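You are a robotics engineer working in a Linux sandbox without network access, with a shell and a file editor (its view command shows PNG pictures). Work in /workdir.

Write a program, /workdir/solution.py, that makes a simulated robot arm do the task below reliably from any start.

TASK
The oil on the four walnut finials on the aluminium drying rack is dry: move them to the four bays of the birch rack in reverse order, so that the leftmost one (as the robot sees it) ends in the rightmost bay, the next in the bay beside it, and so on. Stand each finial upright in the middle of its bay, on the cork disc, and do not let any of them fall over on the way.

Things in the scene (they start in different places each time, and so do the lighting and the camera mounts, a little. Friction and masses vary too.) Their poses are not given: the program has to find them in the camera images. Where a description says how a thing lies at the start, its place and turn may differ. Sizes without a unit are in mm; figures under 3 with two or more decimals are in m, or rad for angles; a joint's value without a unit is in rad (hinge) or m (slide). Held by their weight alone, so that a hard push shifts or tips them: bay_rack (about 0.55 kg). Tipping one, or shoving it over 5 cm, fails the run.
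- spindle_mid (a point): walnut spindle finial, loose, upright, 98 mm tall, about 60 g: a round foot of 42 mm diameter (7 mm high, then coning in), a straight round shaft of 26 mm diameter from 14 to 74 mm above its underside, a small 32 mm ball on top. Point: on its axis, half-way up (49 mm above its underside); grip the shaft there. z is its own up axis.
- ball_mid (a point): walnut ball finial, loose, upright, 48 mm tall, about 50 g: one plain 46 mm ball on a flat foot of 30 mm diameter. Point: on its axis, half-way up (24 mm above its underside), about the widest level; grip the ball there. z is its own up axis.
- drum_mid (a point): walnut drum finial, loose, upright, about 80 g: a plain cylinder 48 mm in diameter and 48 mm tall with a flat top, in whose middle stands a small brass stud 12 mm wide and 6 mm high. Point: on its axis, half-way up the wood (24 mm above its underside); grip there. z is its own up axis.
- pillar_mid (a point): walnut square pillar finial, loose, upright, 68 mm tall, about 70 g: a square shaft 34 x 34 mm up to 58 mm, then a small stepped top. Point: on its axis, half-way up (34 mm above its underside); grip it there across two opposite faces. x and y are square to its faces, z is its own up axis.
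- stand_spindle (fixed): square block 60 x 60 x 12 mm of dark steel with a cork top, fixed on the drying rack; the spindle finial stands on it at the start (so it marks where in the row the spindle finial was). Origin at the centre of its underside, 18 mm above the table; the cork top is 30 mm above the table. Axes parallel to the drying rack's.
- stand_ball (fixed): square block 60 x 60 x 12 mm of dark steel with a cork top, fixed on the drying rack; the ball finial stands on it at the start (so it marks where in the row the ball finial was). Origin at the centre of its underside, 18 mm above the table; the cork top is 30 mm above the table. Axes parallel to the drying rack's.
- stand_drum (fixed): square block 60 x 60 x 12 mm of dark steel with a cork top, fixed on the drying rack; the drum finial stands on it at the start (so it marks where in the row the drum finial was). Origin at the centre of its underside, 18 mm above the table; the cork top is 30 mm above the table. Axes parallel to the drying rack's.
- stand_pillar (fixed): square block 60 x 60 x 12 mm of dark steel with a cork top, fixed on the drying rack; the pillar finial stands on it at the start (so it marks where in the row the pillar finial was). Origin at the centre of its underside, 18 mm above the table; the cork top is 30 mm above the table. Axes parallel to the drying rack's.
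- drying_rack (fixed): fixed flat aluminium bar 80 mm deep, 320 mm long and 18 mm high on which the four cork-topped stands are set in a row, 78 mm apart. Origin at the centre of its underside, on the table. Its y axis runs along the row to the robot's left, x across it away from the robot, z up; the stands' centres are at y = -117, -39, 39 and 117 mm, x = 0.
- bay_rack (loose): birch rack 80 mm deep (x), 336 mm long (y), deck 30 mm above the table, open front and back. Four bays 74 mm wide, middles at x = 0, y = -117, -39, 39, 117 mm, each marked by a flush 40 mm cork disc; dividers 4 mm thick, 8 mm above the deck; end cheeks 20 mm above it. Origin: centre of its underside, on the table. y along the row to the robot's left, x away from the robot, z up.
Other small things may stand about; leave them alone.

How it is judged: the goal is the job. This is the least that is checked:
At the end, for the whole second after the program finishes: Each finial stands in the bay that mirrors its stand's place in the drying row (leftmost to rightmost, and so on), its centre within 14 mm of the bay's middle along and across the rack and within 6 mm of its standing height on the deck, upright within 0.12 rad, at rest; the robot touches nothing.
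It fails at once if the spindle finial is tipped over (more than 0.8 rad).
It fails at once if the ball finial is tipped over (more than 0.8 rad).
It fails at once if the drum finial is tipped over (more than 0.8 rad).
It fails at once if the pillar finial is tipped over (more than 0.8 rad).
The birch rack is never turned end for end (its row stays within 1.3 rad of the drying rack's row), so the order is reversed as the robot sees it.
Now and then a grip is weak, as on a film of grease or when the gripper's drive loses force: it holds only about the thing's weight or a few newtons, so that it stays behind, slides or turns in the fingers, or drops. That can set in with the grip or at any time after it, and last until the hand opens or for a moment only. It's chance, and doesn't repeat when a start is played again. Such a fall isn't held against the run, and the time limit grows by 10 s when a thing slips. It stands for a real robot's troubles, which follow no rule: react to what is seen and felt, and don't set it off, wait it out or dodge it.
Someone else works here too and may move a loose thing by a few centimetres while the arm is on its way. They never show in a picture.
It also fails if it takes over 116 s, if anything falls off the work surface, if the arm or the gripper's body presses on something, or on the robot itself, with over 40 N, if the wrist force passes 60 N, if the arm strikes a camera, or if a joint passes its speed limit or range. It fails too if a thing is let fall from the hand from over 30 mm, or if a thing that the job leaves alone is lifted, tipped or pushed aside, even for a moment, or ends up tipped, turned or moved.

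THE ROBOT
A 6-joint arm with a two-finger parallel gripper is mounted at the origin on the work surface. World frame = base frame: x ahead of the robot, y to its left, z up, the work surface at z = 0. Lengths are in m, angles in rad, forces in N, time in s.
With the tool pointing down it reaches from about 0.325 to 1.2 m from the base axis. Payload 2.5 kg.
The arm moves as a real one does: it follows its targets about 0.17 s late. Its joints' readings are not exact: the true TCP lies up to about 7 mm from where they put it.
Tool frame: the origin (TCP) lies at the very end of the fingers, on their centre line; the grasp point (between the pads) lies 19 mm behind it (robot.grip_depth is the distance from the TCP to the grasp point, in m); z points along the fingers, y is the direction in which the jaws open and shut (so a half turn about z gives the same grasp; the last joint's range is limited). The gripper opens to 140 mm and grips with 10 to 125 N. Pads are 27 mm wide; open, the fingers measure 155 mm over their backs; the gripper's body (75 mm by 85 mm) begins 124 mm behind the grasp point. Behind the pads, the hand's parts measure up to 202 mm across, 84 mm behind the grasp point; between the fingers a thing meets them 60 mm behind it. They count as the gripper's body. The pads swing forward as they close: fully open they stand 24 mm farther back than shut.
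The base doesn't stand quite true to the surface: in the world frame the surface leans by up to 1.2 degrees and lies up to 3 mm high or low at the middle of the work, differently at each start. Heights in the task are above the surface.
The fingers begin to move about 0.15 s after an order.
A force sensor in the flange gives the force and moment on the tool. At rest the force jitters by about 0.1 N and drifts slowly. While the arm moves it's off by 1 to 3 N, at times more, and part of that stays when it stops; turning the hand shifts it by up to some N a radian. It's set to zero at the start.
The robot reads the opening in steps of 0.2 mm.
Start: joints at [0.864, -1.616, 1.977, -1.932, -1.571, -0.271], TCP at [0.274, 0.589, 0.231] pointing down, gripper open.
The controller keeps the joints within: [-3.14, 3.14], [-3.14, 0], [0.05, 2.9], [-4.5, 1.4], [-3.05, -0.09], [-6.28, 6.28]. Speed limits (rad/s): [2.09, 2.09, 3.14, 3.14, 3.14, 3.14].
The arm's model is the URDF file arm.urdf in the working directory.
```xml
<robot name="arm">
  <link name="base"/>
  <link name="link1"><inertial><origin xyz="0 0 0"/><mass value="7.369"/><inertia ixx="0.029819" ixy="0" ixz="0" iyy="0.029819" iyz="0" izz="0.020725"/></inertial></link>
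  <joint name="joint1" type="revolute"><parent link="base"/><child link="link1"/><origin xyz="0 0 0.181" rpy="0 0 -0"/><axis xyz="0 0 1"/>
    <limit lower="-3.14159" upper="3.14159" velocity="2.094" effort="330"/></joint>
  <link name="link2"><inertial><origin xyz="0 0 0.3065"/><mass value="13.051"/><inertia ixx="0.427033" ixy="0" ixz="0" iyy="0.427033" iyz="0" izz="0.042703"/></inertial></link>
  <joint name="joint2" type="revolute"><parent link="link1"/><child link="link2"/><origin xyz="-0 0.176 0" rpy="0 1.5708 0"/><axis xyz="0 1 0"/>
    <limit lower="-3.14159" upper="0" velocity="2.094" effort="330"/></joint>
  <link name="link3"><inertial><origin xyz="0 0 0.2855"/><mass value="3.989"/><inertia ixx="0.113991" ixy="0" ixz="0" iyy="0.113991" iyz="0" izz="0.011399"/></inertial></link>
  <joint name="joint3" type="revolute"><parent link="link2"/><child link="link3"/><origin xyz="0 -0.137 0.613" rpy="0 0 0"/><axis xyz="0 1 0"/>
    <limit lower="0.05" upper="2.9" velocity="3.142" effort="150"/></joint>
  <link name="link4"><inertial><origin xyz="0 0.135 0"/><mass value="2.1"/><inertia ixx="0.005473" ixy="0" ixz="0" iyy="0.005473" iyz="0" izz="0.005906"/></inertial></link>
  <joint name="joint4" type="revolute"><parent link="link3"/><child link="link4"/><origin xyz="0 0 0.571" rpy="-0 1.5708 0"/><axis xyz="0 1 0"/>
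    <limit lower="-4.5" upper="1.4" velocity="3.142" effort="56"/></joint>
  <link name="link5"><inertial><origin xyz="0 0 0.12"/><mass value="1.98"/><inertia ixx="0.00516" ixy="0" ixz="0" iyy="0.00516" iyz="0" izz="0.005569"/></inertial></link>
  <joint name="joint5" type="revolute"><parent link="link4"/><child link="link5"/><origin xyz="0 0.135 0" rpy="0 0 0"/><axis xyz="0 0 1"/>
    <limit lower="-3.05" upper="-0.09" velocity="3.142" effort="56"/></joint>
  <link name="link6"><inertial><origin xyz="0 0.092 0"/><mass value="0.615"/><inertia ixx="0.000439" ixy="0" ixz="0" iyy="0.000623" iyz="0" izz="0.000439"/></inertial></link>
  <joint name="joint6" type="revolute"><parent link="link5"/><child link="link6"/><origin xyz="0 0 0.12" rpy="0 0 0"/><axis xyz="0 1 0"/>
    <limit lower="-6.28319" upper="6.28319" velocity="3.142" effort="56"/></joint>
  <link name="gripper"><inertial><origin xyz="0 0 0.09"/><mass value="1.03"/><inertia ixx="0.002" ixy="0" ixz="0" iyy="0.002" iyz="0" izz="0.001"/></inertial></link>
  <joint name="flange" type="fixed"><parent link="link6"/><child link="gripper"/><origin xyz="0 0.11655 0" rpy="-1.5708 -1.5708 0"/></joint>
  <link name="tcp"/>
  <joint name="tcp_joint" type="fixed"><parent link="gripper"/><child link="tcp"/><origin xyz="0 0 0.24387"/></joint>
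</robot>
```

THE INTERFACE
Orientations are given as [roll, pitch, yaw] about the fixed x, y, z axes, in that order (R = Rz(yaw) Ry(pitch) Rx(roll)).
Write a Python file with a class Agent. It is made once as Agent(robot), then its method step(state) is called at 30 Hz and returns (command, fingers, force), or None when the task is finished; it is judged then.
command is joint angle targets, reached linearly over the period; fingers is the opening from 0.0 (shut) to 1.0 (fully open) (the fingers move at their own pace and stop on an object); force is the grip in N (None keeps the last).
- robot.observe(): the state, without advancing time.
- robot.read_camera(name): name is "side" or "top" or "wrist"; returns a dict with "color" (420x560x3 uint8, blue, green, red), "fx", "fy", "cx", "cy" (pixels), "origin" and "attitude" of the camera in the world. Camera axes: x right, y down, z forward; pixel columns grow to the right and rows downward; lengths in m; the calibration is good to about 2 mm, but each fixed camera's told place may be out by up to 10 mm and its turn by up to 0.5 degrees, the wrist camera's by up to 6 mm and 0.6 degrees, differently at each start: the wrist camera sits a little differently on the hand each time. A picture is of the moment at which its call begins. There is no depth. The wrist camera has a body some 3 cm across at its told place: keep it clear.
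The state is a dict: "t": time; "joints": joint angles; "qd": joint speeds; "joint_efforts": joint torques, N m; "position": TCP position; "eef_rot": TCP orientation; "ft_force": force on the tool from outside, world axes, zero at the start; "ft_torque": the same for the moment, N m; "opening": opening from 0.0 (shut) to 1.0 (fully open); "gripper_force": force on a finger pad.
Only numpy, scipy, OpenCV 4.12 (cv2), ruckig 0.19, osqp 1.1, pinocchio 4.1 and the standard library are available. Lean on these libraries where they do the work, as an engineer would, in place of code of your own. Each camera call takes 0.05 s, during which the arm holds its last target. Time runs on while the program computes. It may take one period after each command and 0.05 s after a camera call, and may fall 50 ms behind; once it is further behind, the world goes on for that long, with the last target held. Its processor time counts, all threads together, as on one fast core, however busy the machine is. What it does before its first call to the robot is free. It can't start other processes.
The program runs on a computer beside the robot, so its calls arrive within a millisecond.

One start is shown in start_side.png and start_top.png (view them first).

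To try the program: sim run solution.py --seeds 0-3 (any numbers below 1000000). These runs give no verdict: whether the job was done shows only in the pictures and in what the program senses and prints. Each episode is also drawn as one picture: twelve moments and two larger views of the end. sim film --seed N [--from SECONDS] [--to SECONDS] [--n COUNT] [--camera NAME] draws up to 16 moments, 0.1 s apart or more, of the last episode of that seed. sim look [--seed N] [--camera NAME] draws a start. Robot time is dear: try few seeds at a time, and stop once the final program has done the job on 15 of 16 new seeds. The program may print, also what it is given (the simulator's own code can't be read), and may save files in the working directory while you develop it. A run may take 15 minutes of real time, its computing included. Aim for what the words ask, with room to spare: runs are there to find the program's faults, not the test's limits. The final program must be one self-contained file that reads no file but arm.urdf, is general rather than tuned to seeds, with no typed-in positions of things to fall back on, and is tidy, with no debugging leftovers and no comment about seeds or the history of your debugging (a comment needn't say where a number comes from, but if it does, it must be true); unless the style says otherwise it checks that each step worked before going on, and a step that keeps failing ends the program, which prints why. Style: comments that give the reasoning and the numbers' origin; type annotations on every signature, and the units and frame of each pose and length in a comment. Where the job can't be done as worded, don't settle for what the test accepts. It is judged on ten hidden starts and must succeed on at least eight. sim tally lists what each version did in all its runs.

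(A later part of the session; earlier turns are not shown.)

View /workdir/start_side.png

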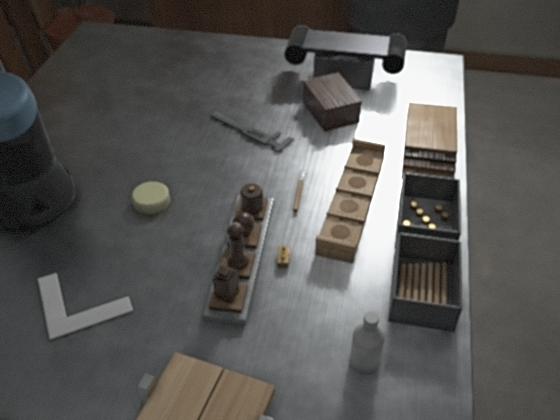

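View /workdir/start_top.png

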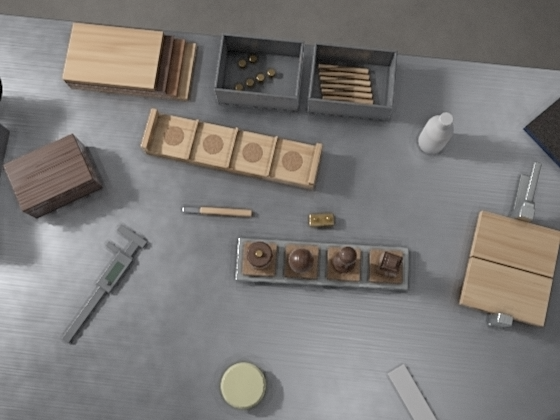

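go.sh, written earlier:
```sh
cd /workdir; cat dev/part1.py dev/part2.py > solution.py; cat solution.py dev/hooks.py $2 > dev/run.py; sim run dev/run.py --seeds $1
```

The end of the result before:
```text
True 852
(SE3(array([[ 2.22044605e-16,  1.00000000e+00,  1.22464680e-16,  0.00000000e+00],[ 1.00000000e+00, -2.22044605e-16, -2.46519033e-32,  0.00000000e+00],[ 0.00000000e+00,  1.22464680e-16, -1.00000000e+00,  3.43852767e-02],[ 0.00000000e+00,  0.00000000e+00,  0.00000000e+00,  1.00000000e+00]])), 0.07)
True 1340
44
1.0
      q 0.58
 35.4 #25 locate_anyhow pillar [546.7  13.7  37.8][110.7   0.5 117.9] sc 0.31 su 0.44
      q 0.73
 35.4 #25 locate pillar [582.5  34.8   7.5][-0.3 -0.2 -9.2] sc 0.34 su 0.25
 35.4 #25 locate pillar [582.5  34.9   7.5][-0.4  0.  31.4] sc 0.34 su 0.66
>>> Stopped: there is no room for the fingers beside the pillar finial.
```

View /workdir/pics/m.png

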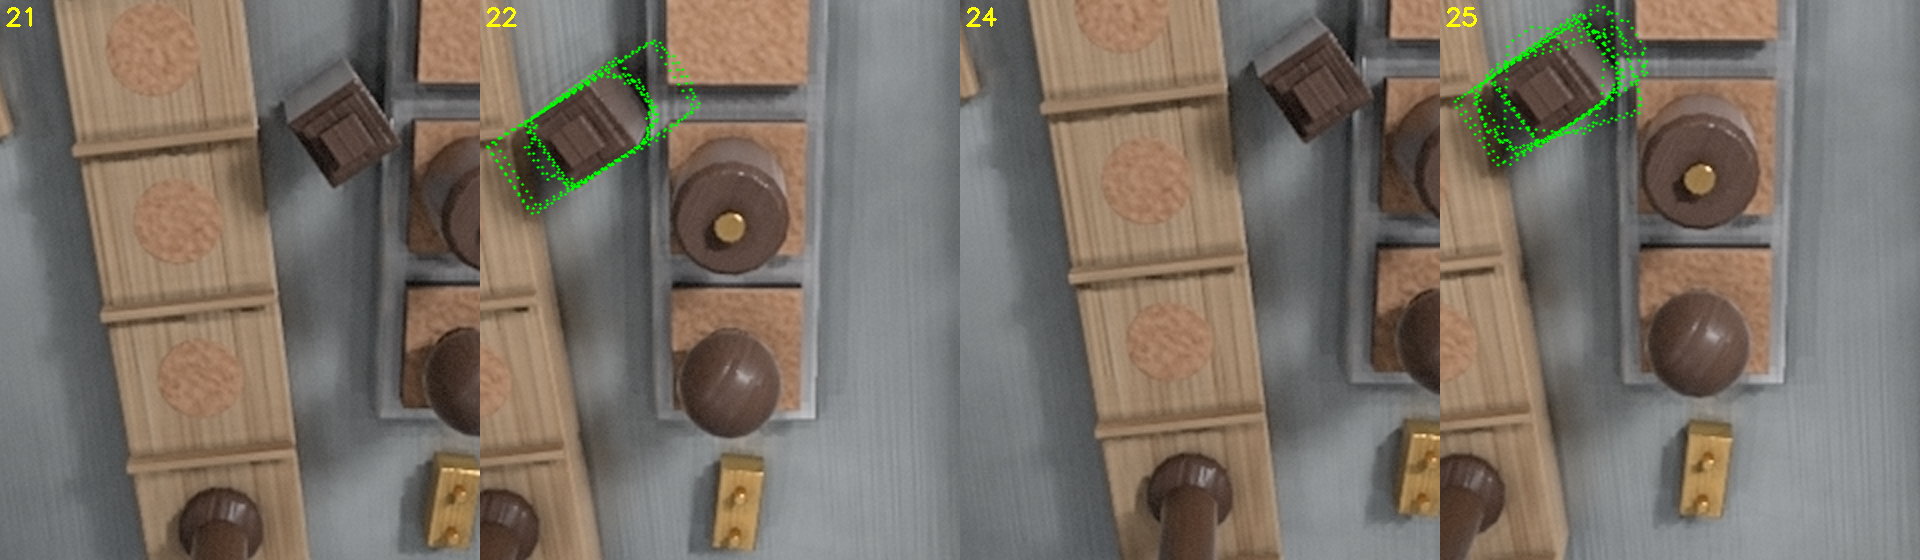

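```bash
cd /workdir; (echo "WHICH=('spindle',)"; cat dev/drop.py) > dev/d.py; bash dev/go.sh 9-9 dev/d.py;  (echo "WHICH=('pillar',)"; cat dev/drop.py) > dev/d.py; bash dev/go.sh 12-13 dev/d.py; (echo "WHICH=('drum',)"; cat dev/drop.py) > dev/d.py; bash dev/go.sh 14-14 dev/d.py
cat > dev/d.py <<'E'

_Agent2=Agent
class Agent(_Agent2):
    seen=();g=None
    def step(s,st):
        r=super().step(st)
        if s.held is None: s.g=None
        else:
            w=round(s.arm.gap*1000/6)
            if s.g is None and w not in s.seen and len(s.seen)<2: s.seen+=(w,);s.g=st['opening']+.016;print('INJECT stay',st['t'])
        if r is not None and s.g and r[1]==0: r=(r[0],s.g,r[2])
        return r
E
bash dev/go.sh 15-15 dev/d.py
```

```text
seed 9: ran (68.43 s, 3.09 s of it while the program computed)
  peaks (forces smoothed over 0.04 s; joint_speed as a share of its limit): {'wrist_N': 39.58, 'joint_speed': 0.54}; upsets: ['bay_rack was moved 22 mm at 12.6 s']
  printed:
    INJECT spindle 47.8
    48.5 s, spindle: the hand bumped into something.
    48.6 s, spindle: it slipped out of the fingers.
    Done: all four finials stand in their bays.
    force dips []
    1799218161382276644 mount [-2.1 -3.   0.2] {'spindle': (3, [0.4, 1.8, 0.0]), 'drum': (2, [0.2, -0.7, -0.0]), 'pillar': (1, [0.3, -0.3, -0.0]), 'ball': (0, [0.5, -1.5, -0.0])}
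seed 9 drawn, picture: /workdir/pics/film_21_9.png
1 run
seed 12: ran (65.58 s, 3.35 s of it while the program computed)
  peaks (forces smoothed over 0.04 s; joint_speed as a share of its limit): {'wrist_N': 12.3, 'joint_speed': 0.47}
  printed:
    10.4 s, spindle: it slid in the fingers.
    36.3 s, pillar: the grip is weak.
    INJECT pillar 48.5
    49.1 s, pillar: it slipped out of the fingers.
    54.8 s, pillar: it has left what it stood on.
    59.5 s, pillar: it has left what it stood on.
    64.2 s, pillar: it has left what it stood on.
    Stopped: the pillar finial is not in its bay after 5 attempts.
    force dips [ 9.8 36.3]
    1799218306140611767 mount [-3.7  0.5  2.1] {'ball': (3, [126.3, -157.9, 2.5]), 'drum': (2, [136.0, 1.5, 2.8]), 'pillar': (1, [39.5, 80.5, -0.0]), 'spindle': (0, [-0.6, -0.0, -0.0])}
seed 13: ran (38.48 s, 3.53 s of it while the program computed)
  peaks (forces smoothed over 0.04 s; joint_speed as a share of its limit): {'wrist_N': 33.79, 'joint_speed': 0.51}; upsets: ['bay_rack was moved 32 mm at 6.6 s']
  printed:
    INJECT pillar 11.2
    11.7 s, pillar: it slipped out of the fingers.
    30.7 s, pillar: the hand bumped into something.
    Stopped: the pillar finial lies where the hand cannot stand it up.
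    force dips []
    1799218306485222188 mount [-2.1 -3.9  1.4] {'spindle': (3, [122.1, -186.1, -0.1]), 'ball': (2, [117.3, -30.3, 0.5]), 'drum': (1, [114.9, 121.8, 1.1]), 'pillar': (0, [378.1, 442.4, -14.9])}
seed 12 drawn, picture: /workdir/pics/film_23_12.png
seed 13 drawn, picture: /workdir/pics/film_23_13.png
2 run
seed 14: ran (30.78 s, 2.18 s of it while the program computed)
  peaks (forces smoothed over 0.04 s; joint_speed as a share of its limit): {'wrist_N': 10.13, 'joint_speed': 0.39}
  printed:
    INJECT drum 25.4
    24.8 s, drum: it slipped out of the fingers.
    Stopped: the drum finial lies where the hand cannot stand it up.
    force dips [11.4 24.1]
    1799218451191855436 mount [ 0.6 -1.4 -0.6] {'ball': (3, [-153.5, -222.7, 0.8]), 'pillar': (2, [-152.9, -70.7, 0.9]), 'drum': (1, [-88.9, 60.4, -11.4]), 'spindle': (0, [-0.9, 1.6, -0.0])}
seed 14 drawn, picture: /workdir/pics/film_24_14.png
1 run
seed 15: ran (81.03 s, 3.09 s of it while the program computed)
  peaks (forces smoothed over 0.04 s; joint_speed as a share of its limit): {'wrist_N': 10.98, 'joint_speed': 0.41}
  printed:
    INJECT stay 10.2667
    11.1 s, ball: it slid in the fingers.
    INJECT stay 31.35
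    37.5 s, pillar: the grip is weak.
    Done: all four finials stand in their bays.
    force dips []
    1799218577711810146 mount [-2.3  5.5  2. ] {'drum': (3, [-0.3, -2.4, -0.0]), 'spindle': (2, [-0.2, -0.8, -0.0]), 'pillar': (1, [-0.6, -0.7, -0.0]), 'ball': (0, [-0.2, -0.9, -0.0])}
seed 15 drawn, picture: /workdir/pics/film_25_15.png
1 run
```

```bash
cd /workdir; grep -B6 -A22 "slipped out" data/r_*1191855436.txt; echo; grep -A45 "slipped out" data/r_*6485222188.txt|grep -v "  q "; echo;  grep -A22 "slipped out" data/r_*6140611767.txt; python3 -c "
import numpy as np,glob
np.set_printoptions(suppress=True,precision=4,linewidth=150)
t=np.load(glob.glob('data/r_*1191855436.npy')[0]);print(t[(t[:,0]>23.9)&(t[:,0]<25.1)]);print(t[(t[:,0]>11.2)&(t[:,0]<12.)][::2])
t=np.load(glob.glob('data/r_*1382276644.npy')[0]);print(t[(t[:,0]>47.7)&(t[:,0]<48.7)])"
```

View /workdir/pics/film_24_14.png

View /workdir/pics/film_23_13.png

View /workdir/pics/film_23_12.png

```text
 22.8 #17 locate drum [544.3 -14.3  36.1][-0.5 -0.1 -0.3] sc 0.54 su 0.81
 23.3 #18 pick drum slip[ 0.3 -0.2 -0. ][-0.  0.  0.] gap 47.3 F 17 sc 0.53 su 0.57
 24.1 #19 see_in_hand drum slip[ 0.2 -1.2 -1.9][-1.7  0.  -0. ] gap 46.9 F 16 sc 0.53 su 0.68
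 24.1 #19 see_in_hand drum slip[ 0.2 -1.5 -2.2][-2.  0. -0.] gap 46.9 F 16 sc 0.54 su 0.68
>>> INJECT drum 25.4
 24.1 route [[544.0, -14.0], [697.0, -104.0], [697.0, -104.0]] 66
>>> 24.8 s, drum: it slipped out of the fingers.
 28.9 #21 locate_anyhow drum [620.4 -41.6  40.8][-6.   3.1 -0.5] sc 0.19 su 0.36
      q 0.59
 28.9 #21 locate_anyhow drum [653.4 -43.4   8.8][ 71.7   0.3 -88.2] sc 0.33 su 0.49
      q 0.85
 28.9 #21 locate_anyhow drum [656.6 -44.3  11. ][ 83.1  -0.4 -88.5] sc 0.32 su 0.43
      q 0.81
 28.9 #21 locate_anyhow drum [608.4 -44.3  24.3][106.8  -0.1  91.5] sc 0.35 su 0.51
      q 0.9
 28.9 #21 locate_anyhow drum [620.7 -38.3  34.4][-1.4  2.1 -0.4] sc 0.18 su 0.31
      q 0.49
 28.9 #21 locate_anyhow drum [653.1 -43.6   8.6][ 71.3   0.1 -88.8] sc 0.33 su 0.52
      q 0.89
 28.9 #21 locate_anyhow drum [598.  -46.7  26.7][ 85.7   0.3 100.1] sc 0.28 su 0.52
      q 0.85
 28.9 #21 locate_anyhow drum [650.7 -38.4  28.8][113.2   0.2 -77.3] sc 0.33 su 0.51
      q 0.83
 28.9 plans 0 [608.4 -44.3  24.3][106.8  -0.   91.6]
>>> Stopped: the drum finial lies where the hand cannot stand it up.

>>> 11.7 s, pillar: it slipped out of the fingers.
 15.5 #12 locate_anyhow pillar [503.8  76.7  35.8][ 0.4 -1.2  5.9] sc 0.31 su 0.36
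 15.5 #12 locate_anyhow pillar [534.7  91.9  28.6][ 69.   -3.8 -60.3] sc 0.30 su 0.34
 15.5 #12 locate_anyhow pillar [541.   92.4  49.9][ 87.8   1.7 -65. ] sc 0.33 su 0.36
 15.5 #12 locate_anyhow pillar [537.5  81.5  60.3][109.6   3.4 -77.6] sc 0.32 su 0.36
 15.5 #12 locate_anyhow pillar [504.   75.8  28.1][ 1.6 -0.6  2.5] sc 0.31 su 0.38
 15.5 #12 locate_anyhow pillar [545.1  68.   47.8][ 66.1  -0.9 -96.8] sc 0.32 su 0.36
 15.5 #12 locate_anyhow pillar [545.1  83.2  56. ][ 86.1   6.5 -80.3] sc 0.32 su 0.39
 15.5 #12 locate_anyhow pillar [539.6  82.2  51.4][107.3   3.6 -75.8] sc 0.33 su 0.41
 21.9 #15 locate_anyhow pillar [502.9  73.1  20. ][  1.5  -3.7 -29.9] sc 0.32 su 0.37
 21.9 #15 locate_anyhow pillar [544.8  71.9  48.3][ 68.3   4.7 -94.9] sc 0.29 su 0.34
 21.9 #15 locate_anyhow pillar [540.6  92.2  50.8][ 86.9   3.3 -64.1] sc 0.31 su 0.31
 21.9 #15 locate_anyhow pillar [540.4  82.2  48.3][103.7   2.7 -77.4] sc 0.32 su 0.35
 21.9 #15 locate_anyhow pillar [502.1  72.9  18.9][  1.   -2.7 -25. ] sc 0.32 su 0.45
 21.9 #15 locate_anyhow pillar [544.3  72.5  47.2][ 68.1   5.5 -94.8] sc 0.32 su 0.37
 21.9 #15 locate_anyhow pillar [546.4  80.3  60.2][ 89.3   8.2 -83.5] sc 0.31 su 0.37
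 21.9 #15 locate_anyhow pillar [539.7  96.7  77.6][106.    2.7 -60.5] sc 0.31 su 0.36
 25.0 #17 locate_anyhow pillar [676.  386.8  46. ][  1.4   0.9 -27.4] sc 0.25 su 0.49
 25.0 #17 locate_anyhow pillar [714.4 365.5  78.4][  70.     1.5 -119.2] sc 0.26 su 0.77
 25.0 #17 locate_anyhow pillar [711.  366.5  83.9][  89.8   -3.1 -117.1] sc 0.26 su 0.82
 25.0 #17 locate_anyhow pillar [650.3 400.5 101.8][108.9  -1.6  60.6] sc 0.26 su 0.61
 25.0 #17 locate_anyhow pillar [872.5 250.2 -14. ][-1.8 -2.1 -0. ] sc 0.26 su 0.51
 25.0 #17 locate_anyhow pillar [893.2 255.   38.5][ 71.1  -2.5 -91.9] sc 0.36 su 0.55
 25.0 #17 locate_anyhow pillar [826.4 253.3  31.5][88.8 -0.6 90.4] sc 0.37 su 0.61

>>> 49.1 s, pillar: it slipped out of the fingers.
 53.0 #36 locate_anyhow pillar [545.4  -2.8  34. ][ -0.2  -0.5 -54.6] sc 0.48 su 0.72
      q 1.27
 53.0 #36 locate_anyhow pillar [580.1  15.   53.6][ 67.5  -4.1 -60.1] sc 0.26 su 0.29
      q 0.57
 53.0 #36 locate_anyhow pillar [531.3 -11.5  73.3][ 88.6  -2.6 125.9] sc 0.28 su 0.43
      q 0.77
 53.0 #36 locate_anyhow pillar [580.2  19.7  75.8][110.4  -0.5 -58.4] sc 0.29 su 0.39
      q 0.65
 53.0 #36 locate_anyhow pillar [545.5  -2.7  31.9][  0.   -0.3 -55. ] sc 0.47 su 0.64
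      q 1.17
 53.0 #36 locate_anyhow pillar [508.3 -30.2  53.7][ 67.9  -1.3 128.2] sc 0.29 su 0.44
      q 0.73
 53.0 #36 locate_anyhow pillar [558.6   8.   72.8][ 88.8   2.5 -54.5] sc 0.29 su 0.54
      q 0.85
 53.0 #36 locate_anyhow pillar [507.5 -32.   96.1][110.3   0.1 127.9] sc 0.36 su 0.34
      q 0.68
 53.0 #36 locate pillar [544.4  -3.7  35.6][-0.3 -0.2 -1.7] sc 0.55 su 0.20
 53.0 #36 locate pillar [545.5  -2.5  35.6][  0.   -0.4 -54.8] sc 0.55 su 0.73
 54.8 #37 locate pillar [546.6  -2.8  35.6][-0.4 -0.  35.5] sc 0.56 su 0.93
 54.8 #37 locate pillar [546.6  -2.8  35.6][-0.4 -0.  35.5] sc 0.56 su 0.93
>>> 54.8 s, pillar: it has left what it stood on.
 57.8 #39 locate_anyhow pillar [545.5  -2.8  35.5][-0.5  0.6 34.9] sc 0.51 su 0.84
[[23.9333  0.5442 -0.0143  0.071   0.3182  0.0474 -0.7129  0.0473 17.8868]
 [23.9667  0.5442 -0.0143  0.0719  0.2306 -0.1252 -1.3665  0.0473 17.8864]
 [24.      0.5442 -0.0143  0.0724  0.4279 -0.059  -1.3893  0.0473 17.8865]
 [24.0333  0.5441 -0.0143  0.0728 -0.7587 -0.5184 -1.2773  0.0471 17.9279]
 [24.0667  0.5441 -0.0142  0.073   0.7394  0.2744 -1.4851  0.0469 15.646 ]
 [24.1     0.544  -0.0142  0.0732  0.6995  0.5009 -1.4945  0.0469 15.6481]
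 [24.1833  0.544  -0.0142  0.0733  0.3234  0.3933 -1.5841  0.0471  9.4723]
 [24.2167  0.544  -0.0142  0.0734  0.3197  0.5527 -1.556   0.0471  8.8022]
 [24.25    0.544  -0.0142  0.0734  0.5318  0.7192 -1.5714  0.0471  8.4438]
 [24.2833  0.544  -0.0142  0.0734  0.3658  0.4844 -1.3633  0.0471  7.8217]
 [24.3167  0.5442 -0.0144  0.0734 -0.2641  0.5077 -1.3647  0.0471  6.8876]
 [24.35    0.5447 -0.0146  0.0734 -0.8478  0.2578 -0.6211  0.0471  5.4115]
 [24.3833  0.5454 -0.0151  0.0734 -2.6752  1.5203 -0.6492  0.0471  2.8602]
 [24.4167  0.5467 -0.0158  0.0734 -0.7904  0.799   0.5455  0.0469  4.1606]
 [24.45    0.5483 -0.0167  0.0734 -1.2575  0.6985 -0.0808  0.0467  6.0541]
 [24.4833  0.5505 -0.018   0.0734 -1.1706  1.9426 -0.0267  0.0465  7.7599]
 [24.5167  0.5533 -0.0196  0.0734 -1.3596  1.687   0.7786  0.0465  8.3256]
 [24.55    0.5565 -0.0215  0.0735 -1.8244  1.6568  1.5804  0.0465  8.4599]
 [24.5833  0.5604 -0.0238  0.0736 -1.2754  0.9213  0.1762  0.0465  8.5284]
 [24.6167  0.5647 -0.0263  0.0736 -1.9415  0.809   0.6532  0.0465  8.6111]
 [24.65    0.5695 -0.0291  0.0737  0.122   0.098   0.3318  0.0465  8.6729]
 [24.6833  0.5746 -0.0321  0.0737 -1.5428  0.4847 -0.0912  0.0465  8.7207]
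 [24.7167  0.5799 -0.0352  0.0737 -0.8529  0.4629 -0.6431  0.0465  8.7637]
 [24.75    0.5854 -0.0384  0.0737 -0.6591  1.6986 -0.3216  0.0465  8.6913]
 [24.7833  0.591  -0.0417  0.0738  2.5435  0.5754  2.4704  0.0443  7.8727]
 [24.8167  0.5967 -0.0451  0.0739 -0.5768 -0.9181 -0.2454  0.0308  0.    ]
 [24.85    0.6024 -0.0484  0.0739  1.1753 -0.1405  0.0171  0.0173  0.    ]
 [24.8833  0.6079 -0.0517  0.0739  1.6111 -0.1539  0.3753  0.0041  0.    ]
 [24.9167  0.6128 -0.0546  0.0739  1.7979 -0.4019  0.2029  0.0004  0.    ]
 [24.95    0.6165 -0.0568  0.0739  2.6699 -0.5241  0.2887  0.      0.    ]
 [24.9833  0.619  -0.0583  0.0739  2.0418  0.553  -0.4376  0.0022  0.    ]
 [25.0167  0.6207 -0.0593  0.0738  0.9207  0.9933 -0.4986  0.01    0.    ]
 [25.05    0.6218 -0.06    0.0738  1.1479  0.1765 -0.042   0.0182  0.    ]
 [25.0833  0.6225 -0.0604  0.0737  1.0879  0.6753 -0.7605  0.0265  0.    ]]
[[11.2333  0.5443  0.0603  0.095  -0.077   0.7694 -1.527   0.03   17.5845]
 [11.3     0.5457  0.0602  0.095   0.0638 -0.4327 -0.4238  0.03   17.5855]
 [11.3667  0.549   0.0602  0.095  -0.8406  0.4514 -0.4569  0.03   17.5877]
 [11.4333  0.5547  0.0602  0.0952 -0.799   1.1155 -0.4921  0.0304  9.8897]
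 [11.5     0.5625  0.0601  0.0954 -1.3838  0.7375 -0.3693  0.0308  4.4179]
 [11.5667  0.5712  0.06    0.0956  1.332  -0.0297 -0.6297  0.03   17.5626]
 [11.6333  0.5794  0.0599  0.0958  1.6083  0.693  -0.1031  0.03   17.5661]
 [11.7     0.5858  0.0599  0.0959  1.7373  0.6146 -0.692   0.03   17.5677]
 [11.7667  0.5901  0.0599  0.096   0.62   -0.3645 -1.2742  0.03   17.5687]
 [11.8333  0.5922  0.0599  0.096   0.5158  0.0383 -1.2325  0.03   17.5692]
 [11.9     0.5932  0.0599  0.0959  0.2865  0.3879 -1.0061  0.03   17.5698]
 [11.9667  0.5936  0.0599  0.0959  0.3767  0.3371 -1.2846  0.03   17.571 ]]
[[47.7083  0.5277 -0.0466  0.0945  0.0559  2.5164 -0.9623  0.03   17.582 ]
 [47.7417  0.5217 -0.0435  0.0946  0.5107  3.5012 -2.3529  0.03   17.5819]
 [47.775   0.5158 -0.0404  0.0946  0.5509  2.7332 -1.117   0.03   17.5823]
 [47.8083  0.5099 -0.0373  0.0946  0.8398  1.1944 -1.821   0.03   17.5821]
 [47.8417  0.504  -0.0342  0.0946  0.1868  1.4004 -0.3924  0.03   17.5821]
 [47.875   0.4981 -0.0312  0.0947  0.1494  2.4261 -0.2564  0.03   17.5823]
 [47.9083  0.4922 -0.0281  0.0947 -0.2937  0.9154 -2.0921  0.03   17.5823]
 [47.9417  0.4863 -0.025   0.0947  1.0603  2.6135 -0.7102  0.0324  0.    ]
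 [47.975   0.4804 -0.0219  0.0948  1.1396  2.1917  0.2384  0.0375  0.    ]
 [48.0083  0.4745 -0.0188  0.0948  0.5907  2.1932  0.3515  0.0384  0.    ]
 [48.0417  0.4686 -0.0157  0.0948 -0.1299  2.2237  0.7928  0.0384  0.    ]
 [48.075   0.4627 -0.0127  0.0949 -0.9065  2.5707  0.3277  0.0384  0.    ]
 [48.1083  0.4568 -0.0096  0.0949  0.1987  2.6518  3.3189  0.0384  1.8233]
 [48.1417  0.4514 -0.0066  0.0953  3.8366  3.2653 14.8325  0.0384  6.2711]
 [48.175   0.4464 -0.0039  0.0961  5.8329  2.3874 21.481   0.0384  8.1035]
 [48.2083  0.4416 -0.0013  0.0967 -0.512   4.886  27.2176  0.0384  9.5706]
 [48.2417  0.4395 -0.0001  0.097  -2.446   7.2714 33.4984  0.0361 12.3895]
 [48.275   0.4416 -0.001   0.0975  1.2058  5.6297 33.3682  0.0286 11.9467]
 [48.3083  0.4454 -0.003   0.098   1.3928  3.582  26.4391  0.0239 20.5598]
 [48.3417  0.4486 -0.0048  0.098  -1.0418  2.3452 29.724   0.0239 23.3518]
 [48.375   0.451  -0.0063  0.098  -2.6667  1.0864 34.3462  0.0239 25.7166]
 [48.4083  0.4529 -0.0073  0.098  -2.4414  2.0506 36.355   0.0237 27.0744]
 [48.4417  0.4542 -0.008   0.098  -2.4462  2.0086 37.7143  0.0235 27.6796]
 [48.475   0.4552 -0.0085  0.0981 -2.2652  2.1324 38.3905  0.0233 27.9074]
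 [48.5083  0.4558 -0.0088  0.0981 -2.1386  2.7909 39.0066  0.0231 28.1277]
 [48.5417  0.4562 -0.009   0.0982 -2.69    2.6869 39.122   0.0231 28.4973]
 [48.575   0.4564 -0.0091  0.0982 -2.2963  2.9294 39.0356  0.0231 28.5475]
 [48.6083  0.4566 -0.0092  0.0982 -2.2111  3.2594 39.1239  0.0228 28.4604]
 [48.6417  0.4567 -0.0093  0.0983 -2.2847  2.896  37.0159  0.0228 27.733 ]
 [48.675   0.4566 -0.0092  0.0984 -2.2095  2.8452 32.9352  0.0228 26.1557]]
```

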